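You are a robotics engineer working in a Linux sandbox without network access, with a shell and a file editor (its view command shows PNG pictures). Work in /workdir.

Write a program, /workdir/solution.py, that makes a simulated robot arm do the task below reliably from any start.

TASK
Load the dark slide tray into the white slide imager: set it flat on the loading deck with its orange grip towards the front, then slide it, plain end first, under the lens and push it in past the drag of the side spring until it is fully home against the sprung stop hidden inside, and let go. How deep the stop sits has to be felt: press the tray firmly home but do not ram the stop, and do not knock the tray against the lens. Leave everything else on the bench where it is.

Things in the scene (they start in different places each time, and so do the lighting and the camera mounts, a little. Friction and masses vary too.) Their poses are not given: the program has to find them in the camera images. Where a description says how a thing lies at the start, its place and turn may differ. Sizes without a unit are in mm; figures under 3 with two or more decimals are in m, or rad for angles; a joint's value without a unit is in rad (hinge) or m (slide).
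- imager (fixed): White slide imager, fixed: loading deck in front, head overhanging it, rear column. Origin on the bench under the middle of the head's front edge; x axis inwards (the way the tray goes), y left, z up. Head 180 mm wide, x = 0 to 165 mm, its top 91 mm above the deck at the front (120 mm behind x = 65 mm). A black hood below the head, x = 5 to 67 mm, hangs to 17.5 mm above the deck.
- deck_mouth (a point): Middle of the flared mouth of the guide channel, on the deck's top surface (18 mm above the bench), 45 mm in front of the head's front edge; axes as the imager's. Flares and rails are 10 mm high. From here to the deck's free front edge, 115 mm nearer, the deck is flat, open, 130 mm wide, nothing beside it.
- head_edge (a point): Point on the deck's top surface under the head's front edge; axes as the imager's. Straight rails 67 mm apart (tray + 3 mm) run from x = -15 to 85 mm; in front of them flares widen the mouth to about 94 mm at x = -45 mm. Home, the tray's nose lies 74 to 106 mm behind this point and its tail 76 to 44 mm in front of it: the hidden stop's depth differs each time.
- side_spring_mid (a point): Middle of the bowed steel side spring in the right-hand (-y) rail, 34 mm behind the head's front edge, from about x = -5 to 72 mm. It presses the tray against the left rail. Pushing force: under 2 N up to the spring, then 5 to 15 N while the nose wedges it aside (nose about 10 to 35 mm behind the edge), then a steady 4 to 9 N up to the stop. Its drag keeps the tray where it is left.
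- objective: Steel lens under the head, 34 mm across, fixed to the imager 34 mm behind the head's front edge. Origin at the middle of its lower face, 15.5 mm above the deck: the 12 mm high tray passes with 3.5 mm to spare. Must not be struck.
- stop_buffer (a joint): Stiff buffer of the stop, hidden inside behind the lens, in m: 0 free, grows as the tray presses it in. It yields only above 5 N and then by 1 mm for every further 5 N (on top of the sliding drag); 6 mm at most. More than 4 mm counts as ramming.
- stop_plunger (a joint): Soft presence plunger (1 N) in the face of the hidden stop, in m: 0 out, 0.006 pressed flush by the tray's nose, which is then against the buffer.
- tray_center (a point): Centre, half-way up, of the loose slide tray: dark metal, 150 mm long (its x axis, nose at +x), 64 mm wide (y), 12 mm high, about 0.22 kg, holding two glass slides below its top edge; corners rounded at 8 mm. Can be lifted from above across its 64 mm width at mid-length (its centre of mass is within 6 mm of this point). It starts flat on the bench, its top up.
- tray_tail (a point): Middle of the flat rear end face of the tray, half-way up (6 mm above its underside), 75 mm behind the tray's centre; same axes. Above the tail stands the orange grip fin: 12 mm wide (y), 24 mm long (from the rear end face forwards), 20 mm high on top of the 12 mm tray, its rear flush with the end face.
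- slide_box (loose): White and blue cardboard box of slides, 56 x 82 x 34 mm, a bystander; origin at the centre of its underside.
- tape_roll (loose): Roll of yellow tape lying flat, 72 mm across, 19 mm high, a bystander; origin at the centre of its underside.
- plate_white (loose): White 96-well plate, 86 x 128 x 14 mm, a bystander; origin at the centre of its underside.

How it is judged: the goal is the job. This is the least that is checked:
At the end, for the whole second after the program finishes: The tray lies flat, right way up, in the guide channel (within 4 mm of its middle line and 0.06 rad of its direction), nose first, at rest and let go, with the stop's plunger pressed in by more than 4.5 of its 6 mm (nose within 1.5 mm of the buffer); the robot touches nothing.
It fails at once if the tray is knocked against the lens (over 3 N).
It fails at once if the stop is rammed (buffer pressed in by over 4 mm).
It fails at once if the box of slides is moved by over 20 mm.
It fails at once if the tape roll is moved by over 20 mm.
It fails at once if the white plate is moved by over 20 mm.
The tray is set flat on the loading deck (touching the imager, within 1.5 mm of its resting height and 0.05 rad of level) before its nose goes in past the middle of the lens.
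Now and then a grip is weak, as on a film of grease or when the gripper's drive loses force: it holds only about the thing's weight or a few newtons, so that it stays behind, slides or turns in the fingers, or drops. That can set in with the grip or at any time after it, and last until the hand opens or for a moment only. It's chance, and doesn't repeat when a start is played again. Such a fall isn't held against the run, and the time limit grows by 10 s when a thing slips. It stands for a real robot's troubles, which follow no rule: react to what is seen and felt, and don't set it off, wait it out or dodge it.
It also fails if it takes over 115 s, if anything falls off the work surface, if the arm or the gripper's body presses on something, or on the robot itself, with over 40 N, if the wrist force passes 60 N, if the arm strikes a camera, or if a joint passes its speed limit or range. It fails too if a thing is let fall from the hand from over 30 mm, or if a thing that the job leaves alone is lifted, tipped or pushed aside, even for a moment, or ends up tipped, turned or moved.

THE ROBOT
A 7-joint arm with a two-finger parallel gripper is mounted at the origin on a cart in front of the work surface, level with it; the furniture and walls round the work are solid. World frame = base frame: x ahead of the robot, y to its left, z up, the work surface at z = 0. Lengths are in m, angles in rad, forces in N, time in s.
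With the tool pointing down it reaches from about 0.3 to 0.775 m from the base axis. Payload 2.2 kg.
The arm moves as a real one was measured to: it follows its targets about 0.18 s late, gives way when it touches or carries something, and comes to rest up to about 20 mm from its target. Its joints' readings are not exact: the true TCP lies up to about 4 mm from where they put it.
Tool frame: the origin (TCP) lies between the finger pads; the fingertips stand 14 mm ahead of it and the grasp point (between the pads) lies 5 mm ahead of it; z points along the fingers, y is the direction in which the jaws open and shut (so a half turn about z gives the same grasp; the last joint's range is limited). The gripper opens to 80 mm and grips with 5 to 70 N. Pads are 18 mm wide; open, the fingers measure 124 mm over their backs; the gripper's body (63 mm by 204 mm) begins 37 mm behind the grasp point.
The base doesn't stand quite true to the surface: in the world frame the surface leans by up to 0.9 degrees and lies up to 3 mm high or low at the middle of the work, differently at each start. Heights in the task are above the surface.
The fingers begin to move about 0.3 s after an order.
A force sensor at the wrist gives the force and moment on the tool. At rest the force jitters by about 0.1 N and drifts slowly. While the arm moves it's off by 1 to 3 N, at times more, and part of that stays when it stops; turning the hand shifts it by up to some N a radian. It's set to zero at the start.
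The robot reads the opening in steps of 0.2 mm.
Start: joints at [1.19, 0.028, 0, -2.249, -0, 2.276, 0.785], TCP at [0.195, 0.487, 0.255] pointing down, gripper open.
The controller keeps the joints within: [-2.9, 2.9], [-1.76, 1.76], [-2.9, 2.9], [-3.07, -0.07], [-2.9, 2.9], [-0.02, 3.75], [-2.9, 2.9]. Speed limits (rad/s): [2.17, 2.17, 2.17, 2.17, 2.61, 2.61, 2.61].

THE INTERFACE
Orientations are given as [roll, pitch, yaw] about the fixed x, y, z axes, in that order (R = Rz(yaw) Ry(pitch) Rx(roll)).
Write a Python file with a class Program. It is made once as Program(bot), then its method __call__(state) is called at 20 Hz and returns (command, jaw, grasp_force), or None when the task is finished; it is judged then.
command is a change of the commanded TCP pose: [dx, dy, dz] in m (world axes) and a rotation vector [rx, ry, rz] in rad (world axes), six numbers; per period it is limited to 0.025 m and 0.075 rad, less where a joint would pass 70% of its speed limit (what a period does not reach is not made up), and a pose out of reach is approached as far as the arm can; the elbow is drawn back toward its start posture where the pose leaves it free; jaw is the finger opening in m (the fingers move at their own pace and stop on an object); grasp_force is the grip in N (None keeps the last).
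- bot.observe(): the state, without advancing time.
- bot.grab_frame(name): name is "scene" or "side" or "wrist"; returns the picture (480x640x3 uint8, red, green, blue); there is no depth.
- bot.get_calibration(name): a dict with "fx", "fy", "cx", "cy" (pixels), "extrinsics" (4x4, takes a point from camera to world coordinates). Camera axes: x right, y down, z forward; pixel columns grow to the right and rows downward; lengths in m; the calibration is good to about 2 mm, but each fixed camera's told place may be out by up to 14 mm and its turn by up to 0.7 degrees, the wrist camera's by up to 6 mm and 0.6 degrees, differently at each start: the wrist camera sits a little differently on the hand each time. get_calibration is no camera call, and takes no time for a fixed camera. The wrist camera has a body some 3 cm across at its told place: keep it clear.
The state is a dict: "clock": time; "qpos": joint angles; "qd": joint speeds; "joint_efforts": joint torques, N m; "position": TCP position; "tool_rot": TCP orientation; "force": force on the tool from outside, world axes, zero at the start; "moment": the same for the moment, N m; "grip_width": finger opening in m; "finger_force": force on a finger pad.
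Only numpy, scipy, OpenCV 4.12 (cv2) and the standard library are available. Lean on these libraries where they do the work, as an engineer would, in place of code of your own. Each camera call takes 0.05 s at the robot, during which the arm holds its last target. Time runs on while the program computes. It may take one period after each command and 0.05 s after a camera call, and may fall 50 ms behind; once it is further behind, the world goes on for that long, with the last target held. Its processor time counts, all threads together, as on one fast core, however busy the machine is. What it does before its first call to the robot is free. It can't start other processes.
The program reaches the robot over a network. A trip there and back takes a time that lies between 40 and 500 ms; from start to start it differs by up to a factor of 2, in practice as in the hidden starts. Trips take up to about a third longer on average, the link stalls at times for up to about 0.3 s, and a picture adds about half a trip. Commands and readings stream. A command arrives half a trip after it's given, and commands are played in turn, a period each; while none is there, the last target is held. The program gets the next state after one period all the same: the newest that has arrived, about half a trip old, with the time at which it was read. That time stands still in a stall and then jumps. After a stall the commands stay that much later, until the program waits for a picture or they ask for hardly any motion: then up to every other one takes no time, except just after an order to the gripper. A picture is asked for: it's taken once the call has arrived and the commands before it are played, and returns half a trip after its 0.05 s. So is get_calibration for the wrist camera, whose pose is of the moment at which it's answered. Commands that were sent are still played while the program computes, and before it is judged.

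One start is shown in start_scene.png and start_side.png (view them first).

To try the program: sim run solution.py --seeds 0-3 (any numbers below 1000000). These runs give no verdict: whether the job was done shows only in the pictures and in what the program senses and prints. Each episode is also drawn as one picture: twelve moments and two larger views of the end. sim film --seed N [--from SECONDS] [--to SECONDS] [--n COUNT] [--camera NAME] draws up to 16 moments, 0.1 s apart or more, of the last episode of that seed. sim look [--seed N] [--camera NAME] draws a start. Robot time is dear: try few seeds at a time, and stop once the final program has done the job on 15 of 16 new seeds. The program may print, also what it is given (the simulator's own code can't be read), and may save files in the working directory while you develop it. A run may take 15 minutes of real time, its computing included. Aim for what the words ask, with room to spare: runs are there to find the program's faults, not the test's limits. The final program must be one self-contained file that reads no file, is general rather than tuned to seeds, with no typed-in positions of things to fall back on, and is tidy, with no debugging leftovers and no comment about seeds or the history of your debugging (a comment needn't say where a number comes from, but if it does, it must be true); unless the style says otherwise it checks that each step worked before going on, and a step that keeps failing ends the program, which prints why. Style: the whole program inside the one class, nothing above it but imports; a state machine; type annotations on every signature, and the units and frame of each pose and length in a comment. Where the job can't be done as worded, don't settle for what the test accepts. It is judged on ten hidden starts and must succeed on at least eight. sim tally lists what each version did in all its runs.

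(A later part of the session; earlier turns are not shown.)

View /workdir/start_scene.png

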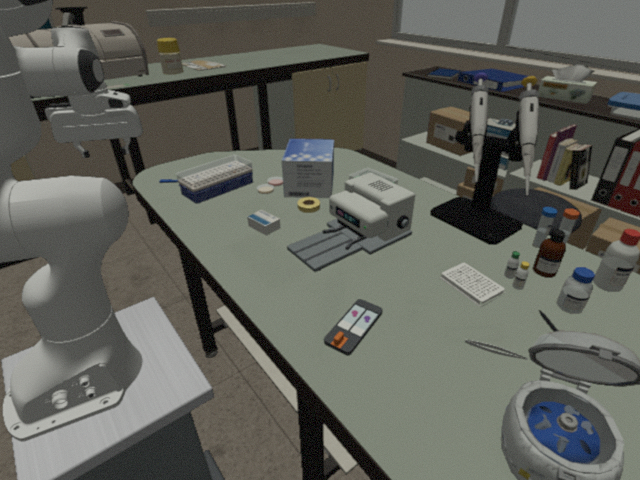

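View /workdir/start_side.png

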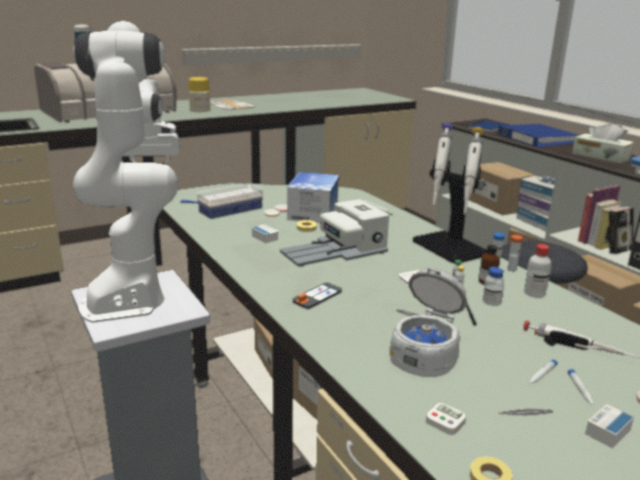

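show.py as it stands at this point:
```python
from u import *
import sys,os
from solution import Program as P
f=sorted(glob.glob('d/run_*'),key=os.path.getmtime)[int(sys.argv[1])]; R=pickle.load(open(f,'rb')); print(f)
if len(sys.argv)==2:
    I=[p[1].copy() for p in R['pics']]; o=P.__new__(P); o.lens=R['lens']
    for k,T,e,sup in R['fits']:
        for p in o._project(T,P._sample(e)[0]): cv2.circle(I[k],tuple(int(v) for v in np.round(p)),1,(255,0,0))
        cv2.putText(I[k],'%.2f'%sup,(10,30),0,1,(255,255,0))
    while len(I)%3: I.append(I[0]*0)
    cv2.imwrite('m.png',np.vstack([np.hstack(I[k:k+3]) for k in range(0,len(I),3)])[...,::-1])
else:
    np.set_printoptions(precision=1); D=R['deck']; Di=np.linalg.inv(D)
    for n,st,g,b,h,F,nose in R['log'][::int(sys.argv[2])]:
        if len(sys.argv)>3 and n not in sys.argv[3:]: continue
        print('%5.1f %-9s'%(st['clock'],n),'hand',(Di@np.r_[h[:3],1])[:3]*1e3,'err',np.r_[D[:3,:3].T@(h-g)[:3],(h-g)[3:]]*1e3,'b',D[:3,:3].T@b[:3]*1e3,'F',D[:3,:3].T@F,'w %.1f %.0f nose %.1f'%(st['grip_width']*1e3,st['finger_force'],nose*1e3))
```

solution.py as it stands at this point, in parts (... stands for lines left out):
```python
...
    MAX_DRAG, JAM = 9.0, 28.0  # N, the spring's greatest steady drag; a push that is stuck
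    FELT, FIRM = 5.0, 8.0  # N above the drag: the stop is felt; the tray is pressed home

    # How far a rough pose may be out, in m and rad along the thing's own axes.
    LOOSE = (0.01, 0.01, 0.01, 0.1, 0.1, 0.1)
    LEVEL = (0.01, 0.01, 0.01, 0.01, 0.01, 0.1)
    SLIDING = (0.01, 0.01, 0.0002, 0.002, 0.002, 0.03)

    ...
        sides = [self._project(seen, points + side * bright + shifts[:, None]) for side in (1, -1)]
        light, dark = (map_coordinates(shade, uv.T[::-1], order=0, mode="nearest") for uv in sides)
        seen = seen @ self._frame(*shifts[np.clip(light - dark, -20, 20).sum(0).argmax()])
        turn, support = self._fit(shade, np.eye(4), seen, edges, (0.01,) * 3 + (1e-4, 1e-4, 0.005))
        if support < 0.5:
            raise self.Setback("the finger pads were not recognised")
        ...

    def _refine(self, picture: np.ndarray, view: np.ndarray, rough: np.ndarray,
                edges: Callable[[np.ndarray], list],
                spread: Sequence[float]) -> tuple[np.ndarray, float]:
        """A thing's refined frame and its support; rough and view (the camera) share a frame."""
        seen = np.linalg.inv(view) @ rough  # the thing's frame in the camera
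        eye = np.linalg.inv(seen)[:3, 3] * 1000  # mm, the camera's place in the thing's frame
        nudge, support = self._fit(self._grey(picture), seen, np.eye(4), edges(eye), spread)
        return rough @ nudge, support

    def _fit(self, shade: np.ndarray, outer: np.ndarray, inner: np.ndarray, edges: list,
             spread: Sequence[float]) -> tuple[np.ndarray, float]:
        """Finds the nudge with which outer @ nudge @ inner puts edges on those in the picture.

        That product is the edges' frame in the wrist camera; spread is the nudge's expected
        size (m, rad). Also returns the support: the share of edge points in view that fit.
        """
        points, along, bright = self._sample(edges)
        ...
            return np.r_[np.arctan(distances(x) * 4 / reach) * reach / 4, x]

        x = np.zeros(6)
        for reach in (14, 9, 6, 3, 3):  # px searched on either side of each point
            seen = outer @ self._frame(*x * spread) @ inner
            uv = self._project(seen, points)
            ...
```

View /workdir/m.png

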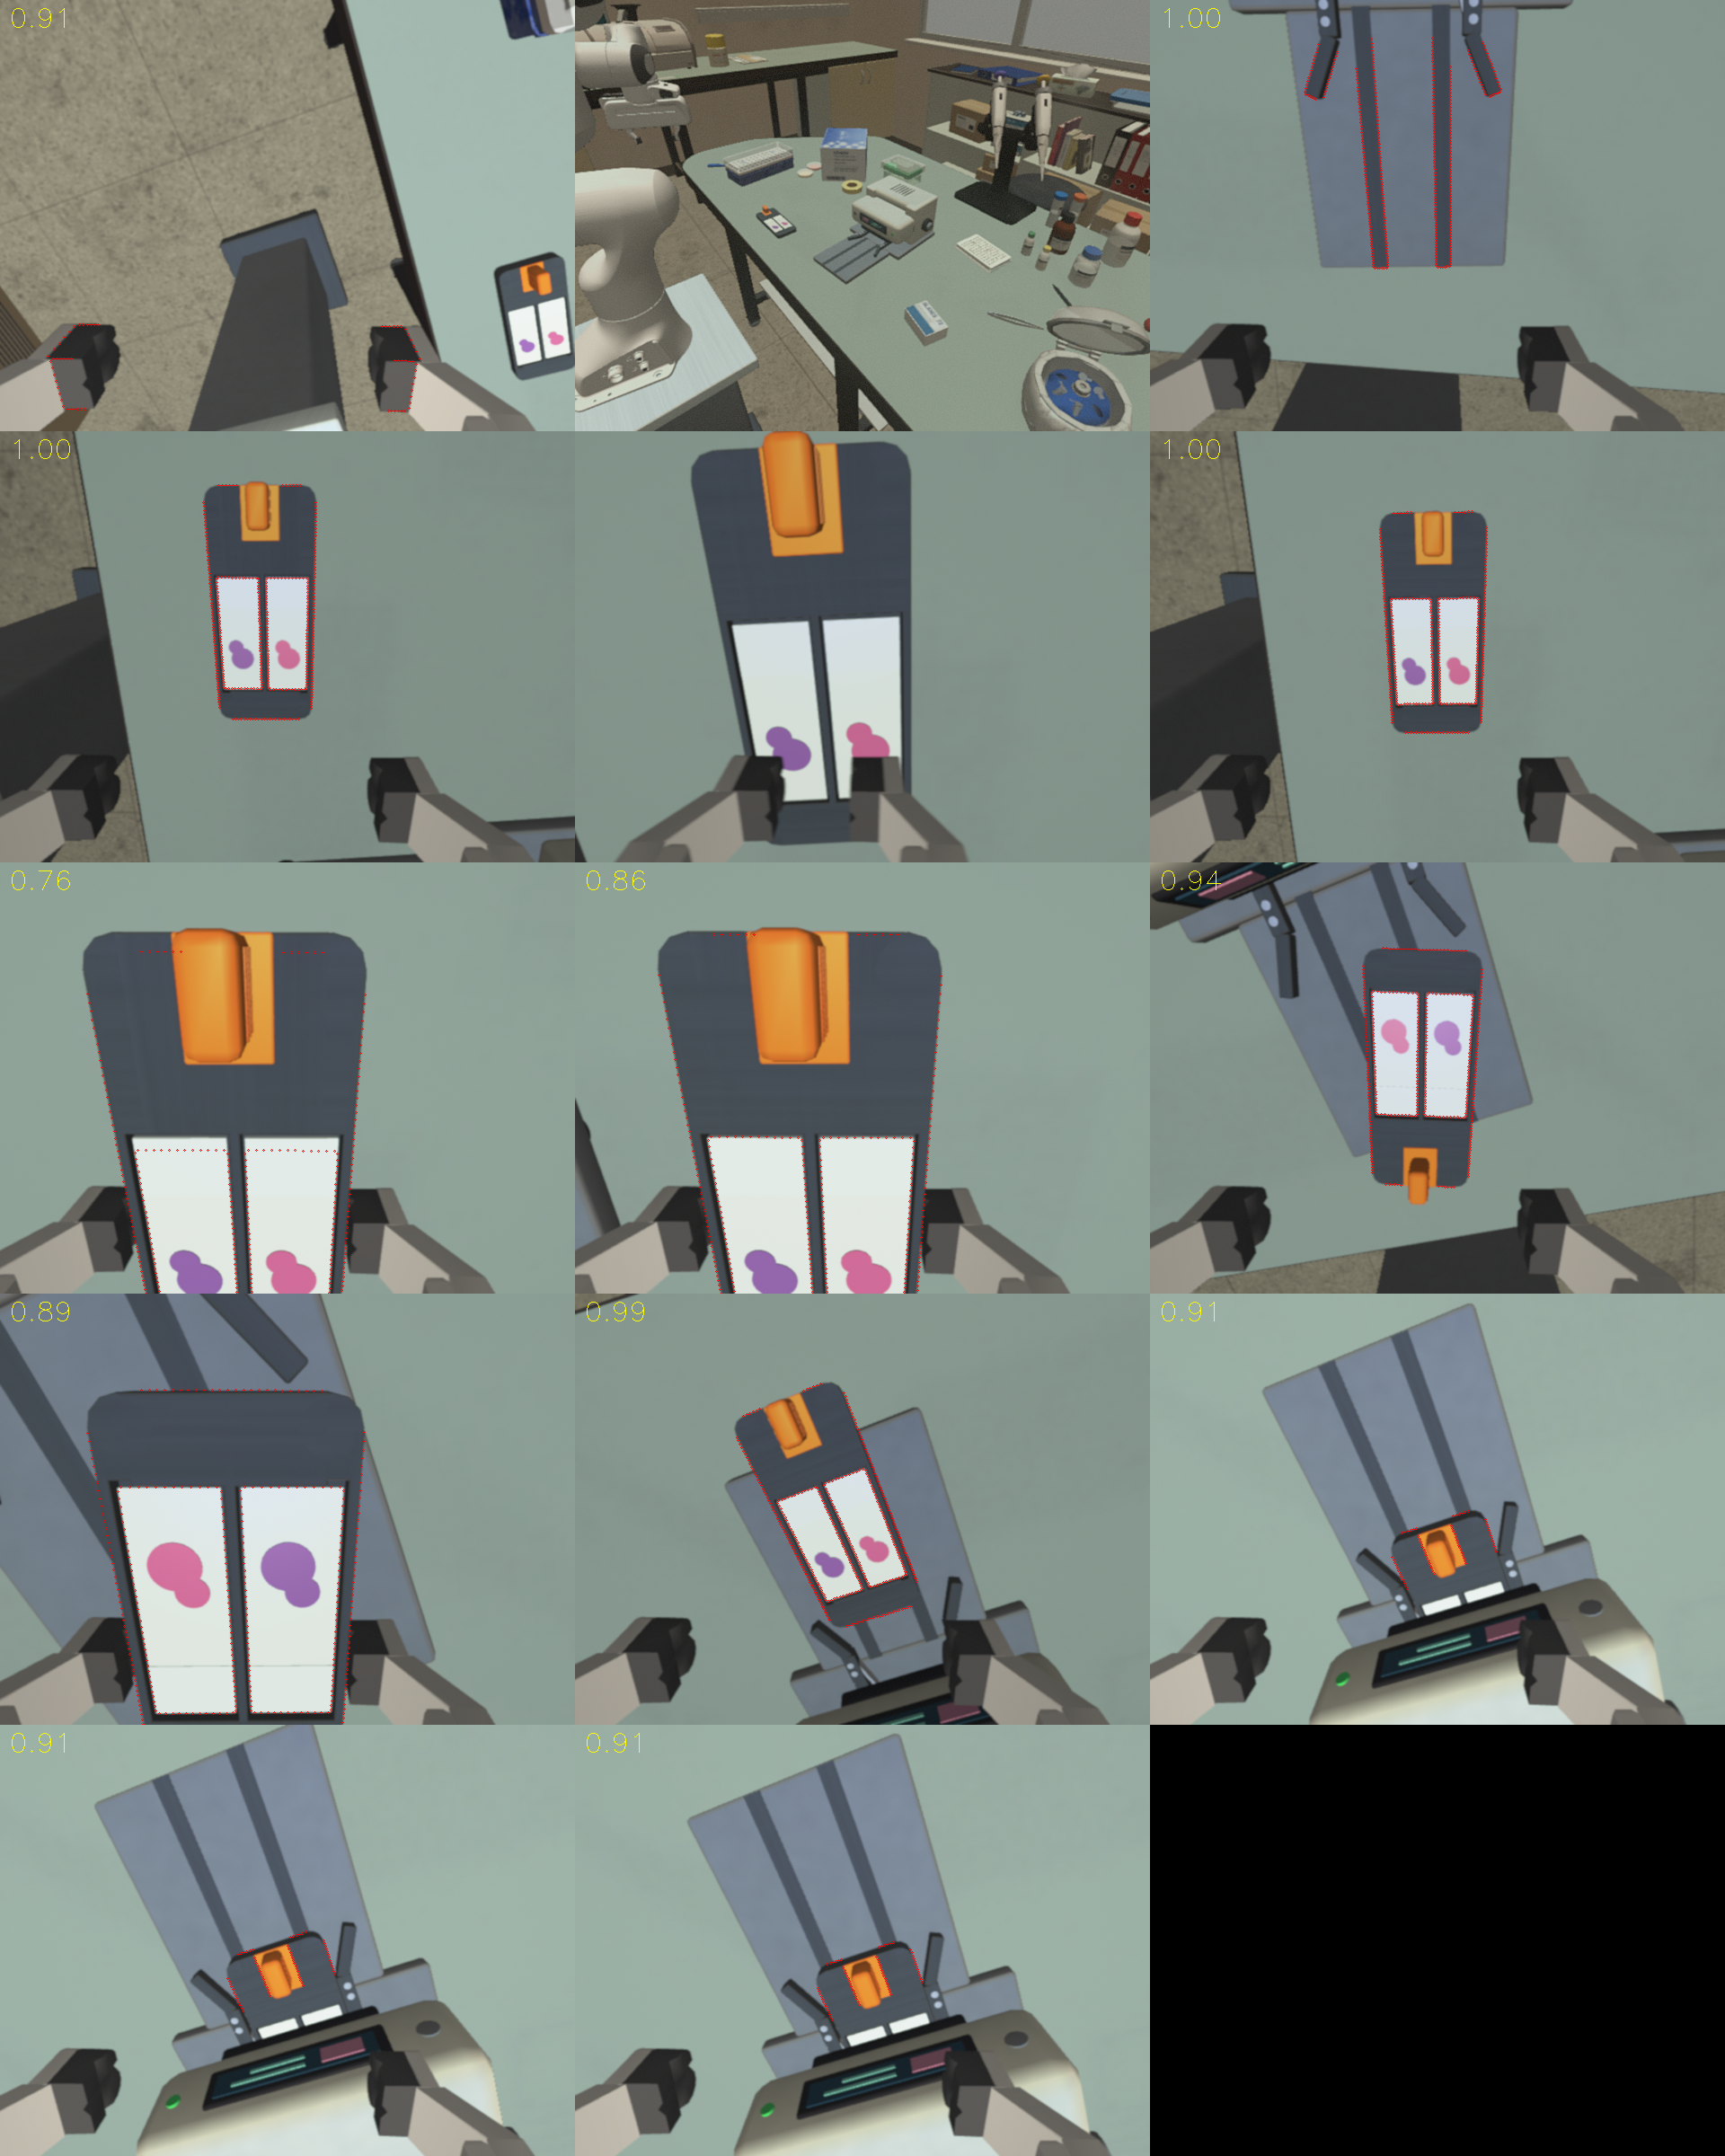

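```bash
cd /workdir; cat > e7.py <<'E'
exec(open('ed.py').read())
rep("        turn, support = self._fit(shade, np.eye(4), seen, edges, (0.01,) * 3 + (1e-4, 1e-4, 0.005))","        turn, support = self._fit(shade, np.eye(4), seen, edges, self.MOUNTED, 8)")
rep("    # How far a rough pose may be out, in m and rad along the thing's own axes.\n","    # How far a rough pose may be out, in m and rad along the thing's own axes.\n    MOUNTED = (0.01, 0.01, 0.01, 0.0001, 0.0001, 0.005)\n")
rep("        nudge, support = self._fit(self._grey(picture), seen, np.eye(4), edges(eye), spread)","        search = 0.009 * self.lens[0, 0] / seen[2, 3]  # px\n        nudge, support = self._fit(self._grey(picture), seen, np.eye(4), edges(eye), spread, search)")
rep("             spread: Sequence[float]) -> tuple[np.ndarray, float]:\n        \"\"\"Finds","             spread: Sequence[float], search: float) -> tuple[np.ndarray, float]:\n        \"\"\"Finds")
rep("        size (m, rad). Also returns the support: the share of edge points in view that fit.","        size (m, rad), search how far (px) to look at first. Also returns the support: the share\n        of the edge points in view that fit.")
rep("for reach in (14, 9, 6, 3, 3):  # px searched on either side of each point","for reach in np.geomspace(search, 3, 6).round():  # px on either side of each point")
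open('solution.py','w').write(s)
E
python e7.py; awk 'length>100{print FILENAME": "FNR}' solution.py; sed -n 1,420p solution.py
```

```bash
cd /workdir; python mkdev.py inj.py; echo 0.067 > scen.txt; sim run dev.py --seeds 9; python show.py -1
```

View /workdir/m.png

```text
solution.py: 149
solution.py: 610
from collections import Counter, deque
from collections.abc import Callable, Generator, Sequence
from typing import Any

import cv2
import numpy as np
from scipy.ndimage import map_coordinates
from scipy.optimize import least_squares
from scipy.spatial.transform import Rotation


class Program:
    """Loads the slide tray into the imager.

    States: calibrate > survey > view_deck > view_tray > grasp > carry > set_down > view_tray
    > line_up > push > release > verify. view_tray decides from where the tray lies what comes
    next, so it is also where the work resumes after a slip, a drop or a failed push.

    Units are m, rad, N and s unless marked mm or px. A "pose" is [x, y, z, roll, pitch, yaw],
    a "frame" is the same as a 4x4 matrix. All of these have z up:
      world  the robot's base
      hand   the TCP, x towards the wrist camera (the tool frame, half a turn about its x)
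      deck   on the deck's top under the head's front edge, x inwards
      tray   the middle of the tray's top face, x towards the nose
    """

    class Setback(Exception):
        """A step did not work; the message says why."""

    Steps = Generator[None, None, None]  # yields once per control period
    State = Generator[None, None, str]  # the same, and returns the next state's name

    PERIOD = 0.05  # s
    ARM_LAG = 0.25  # s from command to motion, on top of the network trip
    DUE = 3  # index in self.sent of the command that the state should show by now
    MAX_VISITS = 5  # how often a state may be entered (view_tray, withdraw: twice that)
    OPEN, GRIP = 0.08, 30.0  # jaw opening in m, grip in N
    TURN_RANGE = (-1.85, 3.55)  # rad, hand yaw less its bearing from the base, for joint 7

    # Sizes in m.
    TIP, PAD_HALF = 0.014, 0.009  # fingertips below the TCP; half a pad's width (hand x)
    TRAY_HALF, TRAY_WIDTH, TRAY_HEIGHT = 0.075, 0.064, 0.012
    FIN_X, FIN_WIDTH = -0.063, 0.012  # middle of the fin (tray x); its thickness
    DECK_HEIGHT, DECK_FRONT, DECK_HALF = 0.018, -0.160, 0.065  # above the bench; deck x; deck y

    VIEW_Z = 0.15  # m, world z of the TCP for wrist pictures, above the imager's top
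    CARRY_Z = 0.027  # m, deck z of the carried tray's underside
    BESIDE = (-0.135, 0.17)  # m, deck x and |y| where the tray is clear of deck and head
    SET_X = -0.118  # m, deck x of the tray's middle when set down: nose at the mouth
    PUSH_Z = 0.006  # m, deck z of the fingertips when pushing
    PUSH_LEAN = 0.08  # rad, the fingertips lead so that they push low on the tail
    DRAG_ZONE = (0.044, 0.063)  # m, deck x of the nose: past the wedging, short of any stop
    HOME_ZONE = (0.066, 0.116)  # m, deck x of the nose at the stop, with room for error
    MAX_DRAG, JAM = 9.0, 28.0  # N, the spring's greatest steady drag; a push that is stuck
    FELT, FIRM = 5.0, 8.0  # N above the drag: the stop is felt; the tray is pressed home

    # How far a rough pose may be out, in m and rad along the thing's own axes.
    MOUNTED = (0.01, 0.01, 0.01, 0.0001, 0.0001, 0.005)
    LOOSE = (0.01, 0.01, 0.01, 0.1, 0.1, 0.1)
    LEVEL = (0.01, 0.01, 0.01, 0.01, 0.01, 0.1)
    SLIDING = (0.01, 0.01, 0.0002, 0.002, 0.002, 0.03)

    # Looks from above: x0, x1, y0, y1 in mm (tray or deck frame), RGB relative to the bench.
    TRAY_LOOK = (
        (-83, 83, -40, 40, (1.0, 1.0, 1.0)),
        (-75, 75, -32, 32, (0.5, 0.48, 0.55)),
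        (-23, 52, 2, 28, (1.4, 1.35, 1.5)),
        (-23, 52, -28, -2, (1.4, 1.35, 1.5)),
        (-75, -45, -11, 11, (1.4, 0.7, 0.35)),
    )
    DECK_LOOK = (
        (-180, -10, -80, 80, (1.0, 1.0, 1.0)),
        (-163, -10, -68, 68, (0.7, 0.68, 0.78)),
        (-160, -10, -65, 65, (0.88, 0.85, 1.0)),
        (-160, -10, 17, 27, (0.55, 0.53, 0.6)),
        (-160, -10, -27, -17, (0.55, 0.53, 0.6)),
        (-45, -30, 45, 55, (0.55, 0.53, 0.6)),
        (-45, -30, -55, -45, (0.55, 0.53, 0.6)),
        (-30, -10, 36, 47, (0.55, 0.53, 0.6)),
        (-30, -10, -47, -36, (0.55, 0.53, 0.6)),
    )
    # RGB to brightness and two colour differences.
    OPPONENT = np.array([[0.33, 0.33, 0.33], [1.5, -1.5, 0], [0, -1.5, 1.5]], np.float32)

    def __init__(self, bot: Any) -> None:
        cv2.setNumThreads(1)
        self.bot = bot
        self.state = bot.observe()
        self.goal = np.zeros(6)  # pose the hand should have, world
        self.goal = self._hand()
        self.start = self.goal.copy()  # hand pose, world, out of the fixed cameras' way
        self.bias = np.zeros(6)  # pose offset that makes up for joint friction and sag, world
        self.target = self.goal.copy()  # hand pose last commanded, world
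        self.sent = deque([self.target], 1)  # the latest commanded hand poses, world
        self.delay = self.ARM_LAG  # s from a command until the state shows it
        self.stale = 0  # periods for which the state's clock has stood still
        self.forces = deque([np.zeros(3)], 5)  # latest wrist forces, N, world
        self.tare = np.zeros(3)  # wrist force when touching nothing, N, world
        self.jaw = self.OPEN
        self.holding = 0.0  # m, width of what is in the fingers; 0 for nothing
        self.lens = np.eye(3)  # wrist camera's intrinsic matrix, px
        self.mount = np.eye(4)  # wrist camera's frame in the hand
        self.deck = np.eye(4)  # deck frame in the world
        self.tray = np.eye(4)  # tray frame in the world, as last known
        self.held = np.eye(4)  # tray frame in the hand
        self.floor = 0.0  # m, world z of the surface that the tray is to be set on
        self.side = 1.0  # sign of deck y on the side that the tray was brought from
        self.drag = self.MAX_DRAG  # N, steady drag of the side spring
        self.stop: float | None = None  # m, deck x of the nose where the stop was felt
        self.visits: Counter[str] = Counter()
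        self.machine = self._run()

    def __call__(self, state: dict[str, Any]) -> tuple[np.ndarray, float, float] | None:
        self.stale = self.stale + 1 if state["clock"] == self.state["clock"] else 0
        self.state = state
        self.forces.append(np.asarray(state["force"]))
        try:
            next(self.machine)
        except StopIteration:
            return None
        before, self.target = self.target, self.goal + self.bias
        self.sent.append(self.target)
        turn = Rotation.from_euler("xyz", self.target[3:]) * Rotation.from_euler(
            "xyz", before[3:]).inv()
        return np.r_[self.target[:3] - before[:3], turn.as_rotvec()], self.jaw, self.GRIP

    # ------------------------------------------------------------------ state machine

    def _run(self) -> Steps:
        """Steps through the states; a setback leads to the state's fallback."""
        states = {
            "calibrate": (self._calibrate, "calibrate"),
            "survey": (self._survey, "survey"),
            "view_deck": (self._view_deck, "survey"),
            "view_tray": (self._view_tray, "survey"),
            "drag_clear": (self._drag_clear, "set_down"),
            "grasp": (self._grasp, "withdraw"),
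            "carry": (self._carry, "set_down"),
            "set_down": (self._set_down, "withdraw"),
            "withdraw": (self._withdraw, "withdraw"),
            "line_up": (self._line_up, "withdraw"),
            "push": (self._push, "release"),
            "release": (self._release, "withdraw"),
            "verify": (self._verify, "view_tray"),
        }
        name, trouble = "calibrate", "the tray never lay ready on the deck"
        while name != "done":
            self.visits[name] += 1
            if self.visits[name] > self.MAX_VISITS * (2 if name in ("view_tray", "withdraw") else 1):
                print(f"Giving up at '{name}' after repeated tries: {trouble}.")
                return
            action, fallback = states[name]
            try:
                name = yield from action()
            except self.Setback as setback:
                print(f"{self.state['clock']:.1f} s, {name}: {setback}.")
                name, trouble = fallback, str(setback)

    def _calibrate(self) -> State:
        """Times the link, and finds the wrist camera's true mount from the finger pads."""
        picture, hand = yield from self._picture(0.0)
        asked = self.bot.observe()["clock"]
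        told = self.bot.get_calibration("wrist")
        trip = np.clip(self.bot.observe()["clock"] - asked, 0.05, 0.7)
        self.delay = self.ARM_LAG + trip
        count = round(self.delay / self.PERIOD) + self.DUE
        self.sent = deque([self.target] * count, count)
        self.lens = self._intrinsics(told)
        shade = 60 * np.log(self._grey(picture) + 5)  # brings out the black pads' edges
        edges = self._pad_edges(500 * self.state["grip_width"])
        seen = np.linalg.inv(told["extrinsics"]) @ hand  # hand frame in the camera
        points, _, bright = self._sample(edges)
        shifts = np.mgrid[-9:9.1:0.75, -9:9.1:0.75, -9:9.1:1.5].reshape(3, -1, 1).T[0] / 1000
        sides = [self._project(seen, points + side * bright + shifts[:, None]) for side in (1, -1)]
        light, dark = (map_coordinates(shade, uv.T[::-1], order=0, mode="nearest") for uv in sides)
        seen = seen @ self._frame(*shifts[np.clip(light - dark, -20, 20).sum(0).argmax()])
        turn, support = self._fit(shade, np.eye(4), seen, edges, self.MOUNTED, 8)
        if support < 0.5:
            raise self.Setback("the finger pads were not recognised")
        self.mount = np.linalg.inv(turn @ seen)
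        return "survey"

    def _survey(self) -> State:
        """Finds deck and tray roughly with a fixed camera, the other one on a further try."""
        if self.visits["survey"] > 1:
            yield from self._move(self.start)
            yield from self._wait(self.delay)
        camera = "scene" if self.visits["survey"] % 2 else "side"
        picture, told = self.bot.grab_frame(camera), self.bot.get_calibration(camera)
        lens, view = self._intrinsics(told), np.asarray(told["extrinsics"])
        tray = self._spot_tray(picture, lens, view, 0.004, (0.0,))
        if tray is None:
            raise self.Setback(f"the {camera} camera does not show the tray")
        self.tray = tray
        if self.visits["view_tray"] == 0:
            ahead = np.array([0.6, 0.0, self.DECK_HEIGHT])  # m, world: the middle of the search
            score, self.deck = self._match(picture, lens, view, self.DECK_LOOK, ahead, 0.0, 0.3,
                                           np.arange(-0.8, 0.81, 0.08), 0.005)
            if score < 0.4:
                raise self.Setback(f"the {camera} camera does not show the deck")
        return "view_tray" if self.visits["view_tray"] else "view_deck"

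    def _view_deck(self) -> State:
        """Measures the deck with the wrist camera."""
        yaw = self._pose(self.deck)[5]
        over = (self.deck @ [-0.115, 0, 0, 1])[:2]  # m, world
        yield from self._move(np.r_[over, self.VIEW_Z + 0.01, 0, 0, yaw])
        picture, hand = yield from self._picture()
        view = hand @ self.mount
        _, rough = self._match(picture, self.lens, view, self.DECK_LOOK, self.deck[:3, 3], 0.0,
                               0.06, yaw + np.arange(-0.24, 0.25, 0.03), 0.0025)
        deck, support = self._refine(picture, view, rough, self._deck_edges, self.LEVEL)
        if support < 0.7:
            raise self.Setback("the deck was not recognised from close by")
        height = (deck @ [-0.1, 0, 0, 1])[2]  # m, world; the lean is too small to measure
        self.deck = self._frame(*deck[:2, 3], height, yaw=self._pose(deck)[5])
        return "view_tray"

    def _view_tray(self) -> State:
        """Measures the tray with the wrist camera and decides what it needs."""
        yield from self._measure_tray()
        if self._ready():
            self.deck[2, 3] = self.tray[2, 3] - self.TRAY_HEIGHT
            return "line_up"
        if self._on_deck(self.tray)[0] > -0.07 and abs(self._on_deck(self.tray)[1]) < 0.1:
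            raise self.Setback("the tray lies askew too near the head to be gripped")
        return "grasp" if self._fingers_fit() else "drag_clear"

    def _grasp(self) -> State:
        """Grips the tray across its width at mid-length."""
        yield from self._grip(0.0, 0.002 - self.TRAY_HEIGHT, self.OPEN, self.TRAY_WIDTH)
        return "carry"

    def _drag_clear(self) -> State:
        """Draws a tray that has fallen against the deck away from it by its fin."""
        yield from self._grip(self.FIN_X, 0.008, 0.035, self.FIN_WIDTH)
        x, y = self._on_deck(self.tray)[:2]
        side = np.sign(y) if abs(y) > self.DECK_HALF else self.side
        self.floor = self.deck[2, 3] - self.DECK_HEIGHT
        for way in ([min(self.BESIDE[0] - x, 0), 0, 0], [0, side * self.BESIDE[1] - y, 0]):  # deck
            yield from self._move(self.goal + np.r_[self.deck[:3, :3] @ way, 0, 0, 0], 0.06)
        return "set_down"

    def _carry(self) -> State:
        """Carries the tray low, turning it beside the deck, to above its place on the deck."""
        x, y = self._on_deck(self.tray)[:2]
        yaw = self._push_yaw() if self.held[0, 0] < 0 else self._pose(self.deck)[5]  # hand, world
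        beside = abs(y) > self.DECK_HALF or x < self.DECK_FRONT
        self.floor = self.deck[2, 3] - self.DECK_HEIGHT * beside
        lifted = self._holding_at(x, y, yaw)[2]  # m, world z
        yield from self._move(np.r_[self.goal[:2], lifted, 0, 0, self.goal[5]], 0.08)
        yield from self._check_hold()
        if beside:
            self.side = np.sign(y)
            x, y = self.BESIDE[0], self.side * self.BESIDE[1]
            yield from self._move(self._holding_at(x, y, yaw), 0.15)
            yield from self._check_hold()
        self.floor = self.deck[2, 3]
        yield from self._move(self._holding_at(self.SET_X, 0, yaw), 0.15)
        yield from self._settle(0.003)
        return "set_down"

    def _set_down(self) -> State:
        """Lowers the tray until the surface bears it, and lets go."""
        if not self.holding:
            return "withdraw"
        yield from self._wait(0.3)
        self.tare += self._force()
        rest = self.floor + self.TRAY_HEIGHT - self.held[2, 3]  # m, world z of the TCP
        down = np.array([0, 0, -1.0])
        while True:
            gap, load = self._hand()[2] - rest, self._force()[2]
            if load > (3 if gap < 0.005 else 15):
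                break
            if gap < -0.012:
                raise self.Setback("nothing was felt under the tray")
            yield from self._creep(down, 0.012 if self.goal[2] - rest > 0.008 else 0.006)
        self.goal[2] += 0.008
        self.tray = self._frame(*self._hand()) @ self.held
        width, self.holding, self.jaw = self.holding, 0.0, self.OPEN
        yield from self._wait(self.delay + 0.7)
        if self.state["grip_width"] < width + 0.008:
            raise self.Setback("the fingers did not open")
        return "withdraw"

    def _withdraw(self) -> State:
        """Frees the fingers and raises the hand clear."""
        self.holding = 0.0
        if self.jaw == 0.0 and self.state["grip_width"] > 0.005:
            self.jaw = self.OPEN
            yield from self._wait(0.8)
        yield from self._move(np.r_[self.goal[:2], self.VIEW_Z, self.goal[3:]], 0.12, 40)
        return "view_tray"

    def _line_up(self) -> State:
        """Brings the shut fingertips behind the tail, camera turned away from the head."""
        self.jaw = 0.0
        behind = self._on_deck(self.tray)[0] - self.TRAY_HALF - self.PAD_HALF - 0.025  # m, deck x
        above = self._pushing_at(behind, 0.045)  # world
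        above[4] = 0.0  # upright for now: leaning at this height folds the elbow to its limit
        yield from self._move(np.r_[self.goal[:3], above[3:]])
        yield from self._move(above, 0.09)
        yield from self._settle(0.004)
        if self.state["grip_width"] > 0.005:
            raise self.Setback("the fingers did not shut")
        self.tare += self._force()
        yield from self._move(self._pushing_at(behind, 0.006), 0.05, 8)
        yield from self._move(self._pushing_at(behind + 0.016, 0.0), 0.02, 8)
        return "push"

    def _push(self) -> State:
        """Pushes the tray in until the force stands well above the spring's drag."""
        inwards = self.deck[:3, 0]
        self.stop = None
        drags: list[float] = []
        while True:
            nose, push = self._nose(), -self._force() @ inwards
            if nose > self.HOME_ZONE[1]:
                raise self.Setback("no stop was felt")
            if push > self.JAM:
                raise self.Setback(f"the tray jammed with its nose at {nose * 1000:.0f} mm")
            if self.DRAG_ZONE[0] < nose < self.DRAG_ZONE[1]:
                drags.append(push)
                self.drag = min(float(np.median(drags)), self.MAX_DRAG + 3)
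            if nose > self.HOME_ZONE[0] and push > self.drag + self.FELT:
                yield from self._wait(self.delay + 0.4)
                push = -self._force() @ inwards
                if push > self.drag + self.FIRM:
                    break
                self.goal[:3] += 0.002 * inwards
            self.goal[5] = self._push_yaw()
            yield from self._creep(inwards, 0.011 if nose < 0.035 else 0.006)
        self.stop = self._nose()
        print(f"Stop felt at {self.stop * 1000:.0f} mm with {push:.1f} N; drag {self.drag:.1f} N.")
        return "release"

    def _release(self) -> State:
        """Eases off, so that the buffer cannot throw the tray back, and leaves it."""
        nose = self._nose()  # m, deck x
        self.tray = self.deck @ self._frame(nose - self.TRAY_HALF, 0, self.TRAY_HEIGHT)
        back = self.deck[:3, :3] @ [-0.02, 0, 0.002]  # m/s, world; the arm sags as it reverses
        for _ in range(round(5.0 / self.PERIOD)):
            if self._nose() < nose - 0.004:
                break
            self.goal[:3] += back * self.PERIOD  # no correction here: it could lift the tail
            yield from self._tick(45.0)
        else:
            raise self.Setback("the hand did not come away from the tray")
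        behind = nose - 2 * self.TRAY_HALF - self.PAD_HALF  # m, deck x
        yield from self._move(self._pushing_at(behind - 0.045, 0.04), 0.06)
        yield from self._move(np.r_[self.goal[:2], self.VIEW_Z, self.goal[3:]], 0.12)
        return "view_tray" if self.stop is None else "verify"

    def _verify(self) -> State:
        """Sees that the tray lies straight and has stayed where the stop was felt."""
        yield from self._measure_tray()
        x, y, _, _, _, yaw = self._on_deck(self.tray)
        nose = x + self.TRAY_HALF  # m, deck x
        if nose < self.stop - 0.006 or abs(y) > 0.008 or abs(yaw) > 0.06:
            raise self.Setback("the tray did not stay home")
        print(f"The tray is home, seen with its nose at {nose * 1000:.0f} mm.")
        return "done"

    # ------------------------------------------------------------------ parts of states

    def _measure_tray(self) -> Steps:
        """Looks where the tray was last known, and from higher up if it is not there."""
        self.jaw = self.OPEN
        for height in (self.VIEW_Z, 2 * self.VIEW_Z, self.VIEW_Z):
            x, y = self._on_deck(self.tray)[:2]
            x = min(x, -0.05) if self._ready() else x  # m, deck: the head must not hide the tail
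            yaw = self._push_yaw() if self._ready() else self._grasp_yaw()
            yield from self._move(np.r_[(self.deck @ [x, y, 0, 1])[:2], height, 0, 0, yaw])
            yield from self._wait(0.7 * (self.state["grip_width"] < 0.04))
            picture, hand = yield from self._picture()
            tray = self._locate_tray(picture, hand @ self.mount)
            if tray is not None:
                self.tray = tray
                if height == self.VIEW_Z:
                    return
        raise self.Setback("the tray was not recognised from close by")

    def _grip(self, x: float, tips: float, opening: float, width: float) -> Steps:
        """Grips with the fingertips at (x, 0, tips) in the tray frame; all lengths in m."""
        yaw = self._grasp_yaw()
        flip = np.pi * (np.cos(yaw - self._pose(self.tray)[5]) < 0)
        in_tray = self._frame(x, 0, tips + self.TIP, yaw=flip)  # hand frame in the tray
        grasp = self._pose(self.tray @ in_tray, yaw)  # world
        above = grasp + np.r_[0.025 * self.tray[:3, 2], 0, 0, 0]  # world
        self.jaw = opening
        yield from self._move(np.r_[above[:2], self.goal[2], above[3:]])
        yield from self._move(above, 0.12)
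        yield from self._settle(0.0025)
        self.tare += self._force()
        yield from self._move(grasp, 0.025, 8)
        yield from self._settle(0.003, 12)
        self.jaw = 0.0
        yield from self._wait(self.delay + 0.7)
        if abs(self.state["grip_width"] - width) > 0.004:
            raise self.Setback(f"the fingers shut to {self.state['grip_width'] * 1000:.0f} mm")
        self.held, self.holding = np.linalg.inv(in_tray), width

    def _check_hold(self) -> Steps:
        """Sees how the tray sits in the fingers."""
        picture, _ = yield from self._picture(0.1)
        held, support = self._refine(picture, self.mount, self.held, self._tray_edges, self.LOOSE)
        x, _, z, _, pitch, _ = self._pose(held)  # hand
        if support < 0.5 or abs(pitch) > 0.07 or abs(x) > 0.015 or z < -0.011:
            raise self.Setback("the tray has shifted in the fingers")
        self.held[[0, 2], 3] = x, z

    # ------------------------------------------------------------------ geometry

    @staticmethod
    def _frame(x: float = 0, y: float = 0, z: float = 0,
               roll: float = 0, pitch: float = 0, yaw: float = 0) -> np.ndarray:
        """The 4x4 frame of a pose (m, rad)."""
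        frame = np.eye(4)
        frame[:3, :3] = Rotation.from_euler("xyz", [roll, pitch, yaw]).as_matrix()
        frame[:3, 3] = x, y, z
```

```text
seed 9: ran (79.0 s, 3.22 s of it while the program computed)
  peaks (forces smoothed over 0.04 s; joint_speed as a share of its limit): {'wrist_N': 11.63, 'joint_speed': 0.31}
  printed:
    0.0 ['calibrate'] tray/deck [0. 0. 0. 0. 0. 0.] held [0. 0. 0.]
          fit 0.95 [-0.  -0.1 -0.4  0.   0.   0.8]
    0.3 ['survey', 'view_deck'] tray/deck [ -20.8  481.9   -6.     0.     0.  -263.2] held [0. 0. 0.]
          fit 1.00 [-2.3  0.1  1.  -7.8 -4.5 -7.2]
    5.8 ['view_tray'] tray/deck [ -29.5  496.5   -6.6    0.     0.  -256. ] held [0. 0. 0.]
          fit 1.00 [  1.   -0.   -3.2 -13.9  -0.1  21.9]
    10.2 ['grasp'] tray/deck [ -22.4  476.1   -9.2  -13.9   -0.1 -209.1] held [0. 0. 0.]
    16.4 ['carry'] tray/deck [ -22.4  476.1   -9.2  -13.9   -0.1 -209.1] held [-0. -0. -4.]
          fit 0.90 [-3.2 -0.1  0.3  2.2 -1.3 -0.1]
          fit 0.85 [ 0.2 -0.1  0.   0.4 -1.4 -0.3]
    23.6 s, carry: the tray slipped out of the fingers.
    23.6 ['set_down', 'withdraw'] tray/deck [-120.5   68.1   40.4   -1.6   -5.9   -1.6] held [ 2.9 -0.  -3.7]
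    25.1 ['view_tray'] tray/deck [-120.5   68.1   40.4   -1.6   -5.9   -1.6] held [ 2.9 -0.  -3.7]
          fit 1.00 [  0.3   1.2  -0.9 -22.4  18.9   8.2]
    26.2 ['drag_clear'] tray/deck [-123.8   99.7   -6.9  -22.4   18.9   -2.1] held [ 2.9 -0.  -3.7]
    34.3 ['set_down'] tray/deck [-123.8   99.7   -6.9  -22.4   18.9   -2.1] held [-63.  -0. -22.]
    36.7 ['withdraw'] tray/deck [-134.1  168.1   -7.1  -22.2   13.5   -3.3] held [-63.  -0. -22.]
    37.7 ['view_tray'] tray/deck [-134.1  168.1   -7.1  -22.2   13.5   -3.3] held [-63.  -0. -22.]
          fit 1.00 [  1.    0.3  -0.8 -13.2  15.7  13.5]
    39.3 ['grasp'] tray/deck [-134.8  167.2   -6.8  -13.2   15.7    3.2] held [-63.  -0. -22.]
    44.4 ['carry'] tray/deck [-134.8  167.2   -6.8  -13.2   15.7    3.2] held [-0. -0. -4.]
          fit 0.85 [ 2.2 -0.1 -0.9  3.1 -6.4  1.5]
          fit 0.85 [-0.  -0.1 -0.   4.1 -5.8  1.6]
    48.9 ['set_down'] tray/deck [-134.8  167.2   -6.8  -13.2   15.7    3.2] held [-2.2 -0.  -4.9]
    52.8 ['withdraw'] tray/deck [-116.9    0.1   12.8    0.9   -3.1   -0.9] held [-2.2 -0.  -4.9]
    53.8 ['view_tray'] tray/deck [-116.9    0.1   12.8    0.9   -3.1   -0.9] held [-2.2 -0.  -4.9]
          fit 0.98 [  0.4   0.1   0.2 -14.7  21.    7.1]
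    54.9 ['line_up'] tray/deck [-117.5   -3.    12.   -14.7   21.    -3.2] held [-2.2 -0.  -4.9]
    59.1 ['push'] tray/deck [-117.5   -3.    12.   -14.7   21.    -3.2] held [-2.2 -0.  -4.9]
    Stop felt at 99 mm with 11.4 N; drag 2.2 N.
    71.5 ['release'] tray/deck [24.3  0.  12.   0.   0.   0. ] held [-2.2 -0.  -4.9]
    75.1 ['verify'] tray/deck [24.3  0.  12.   0.   0.   0. ] held [-2.2 -0.  -4.9]
          fit 0.93 [ 0.6  0.2 -0.1  0.  -0.4  6.7]
    The tray is home, seen with its nose at 96 mm.
    deck [ 0.631 -0.133  0.019  0.     0.     0.073] delay 0.5083
seed 9 drawn, picture: /workdir/pics/film_15_9.png
1 run
d/run_1799221253_4672.pkl
```

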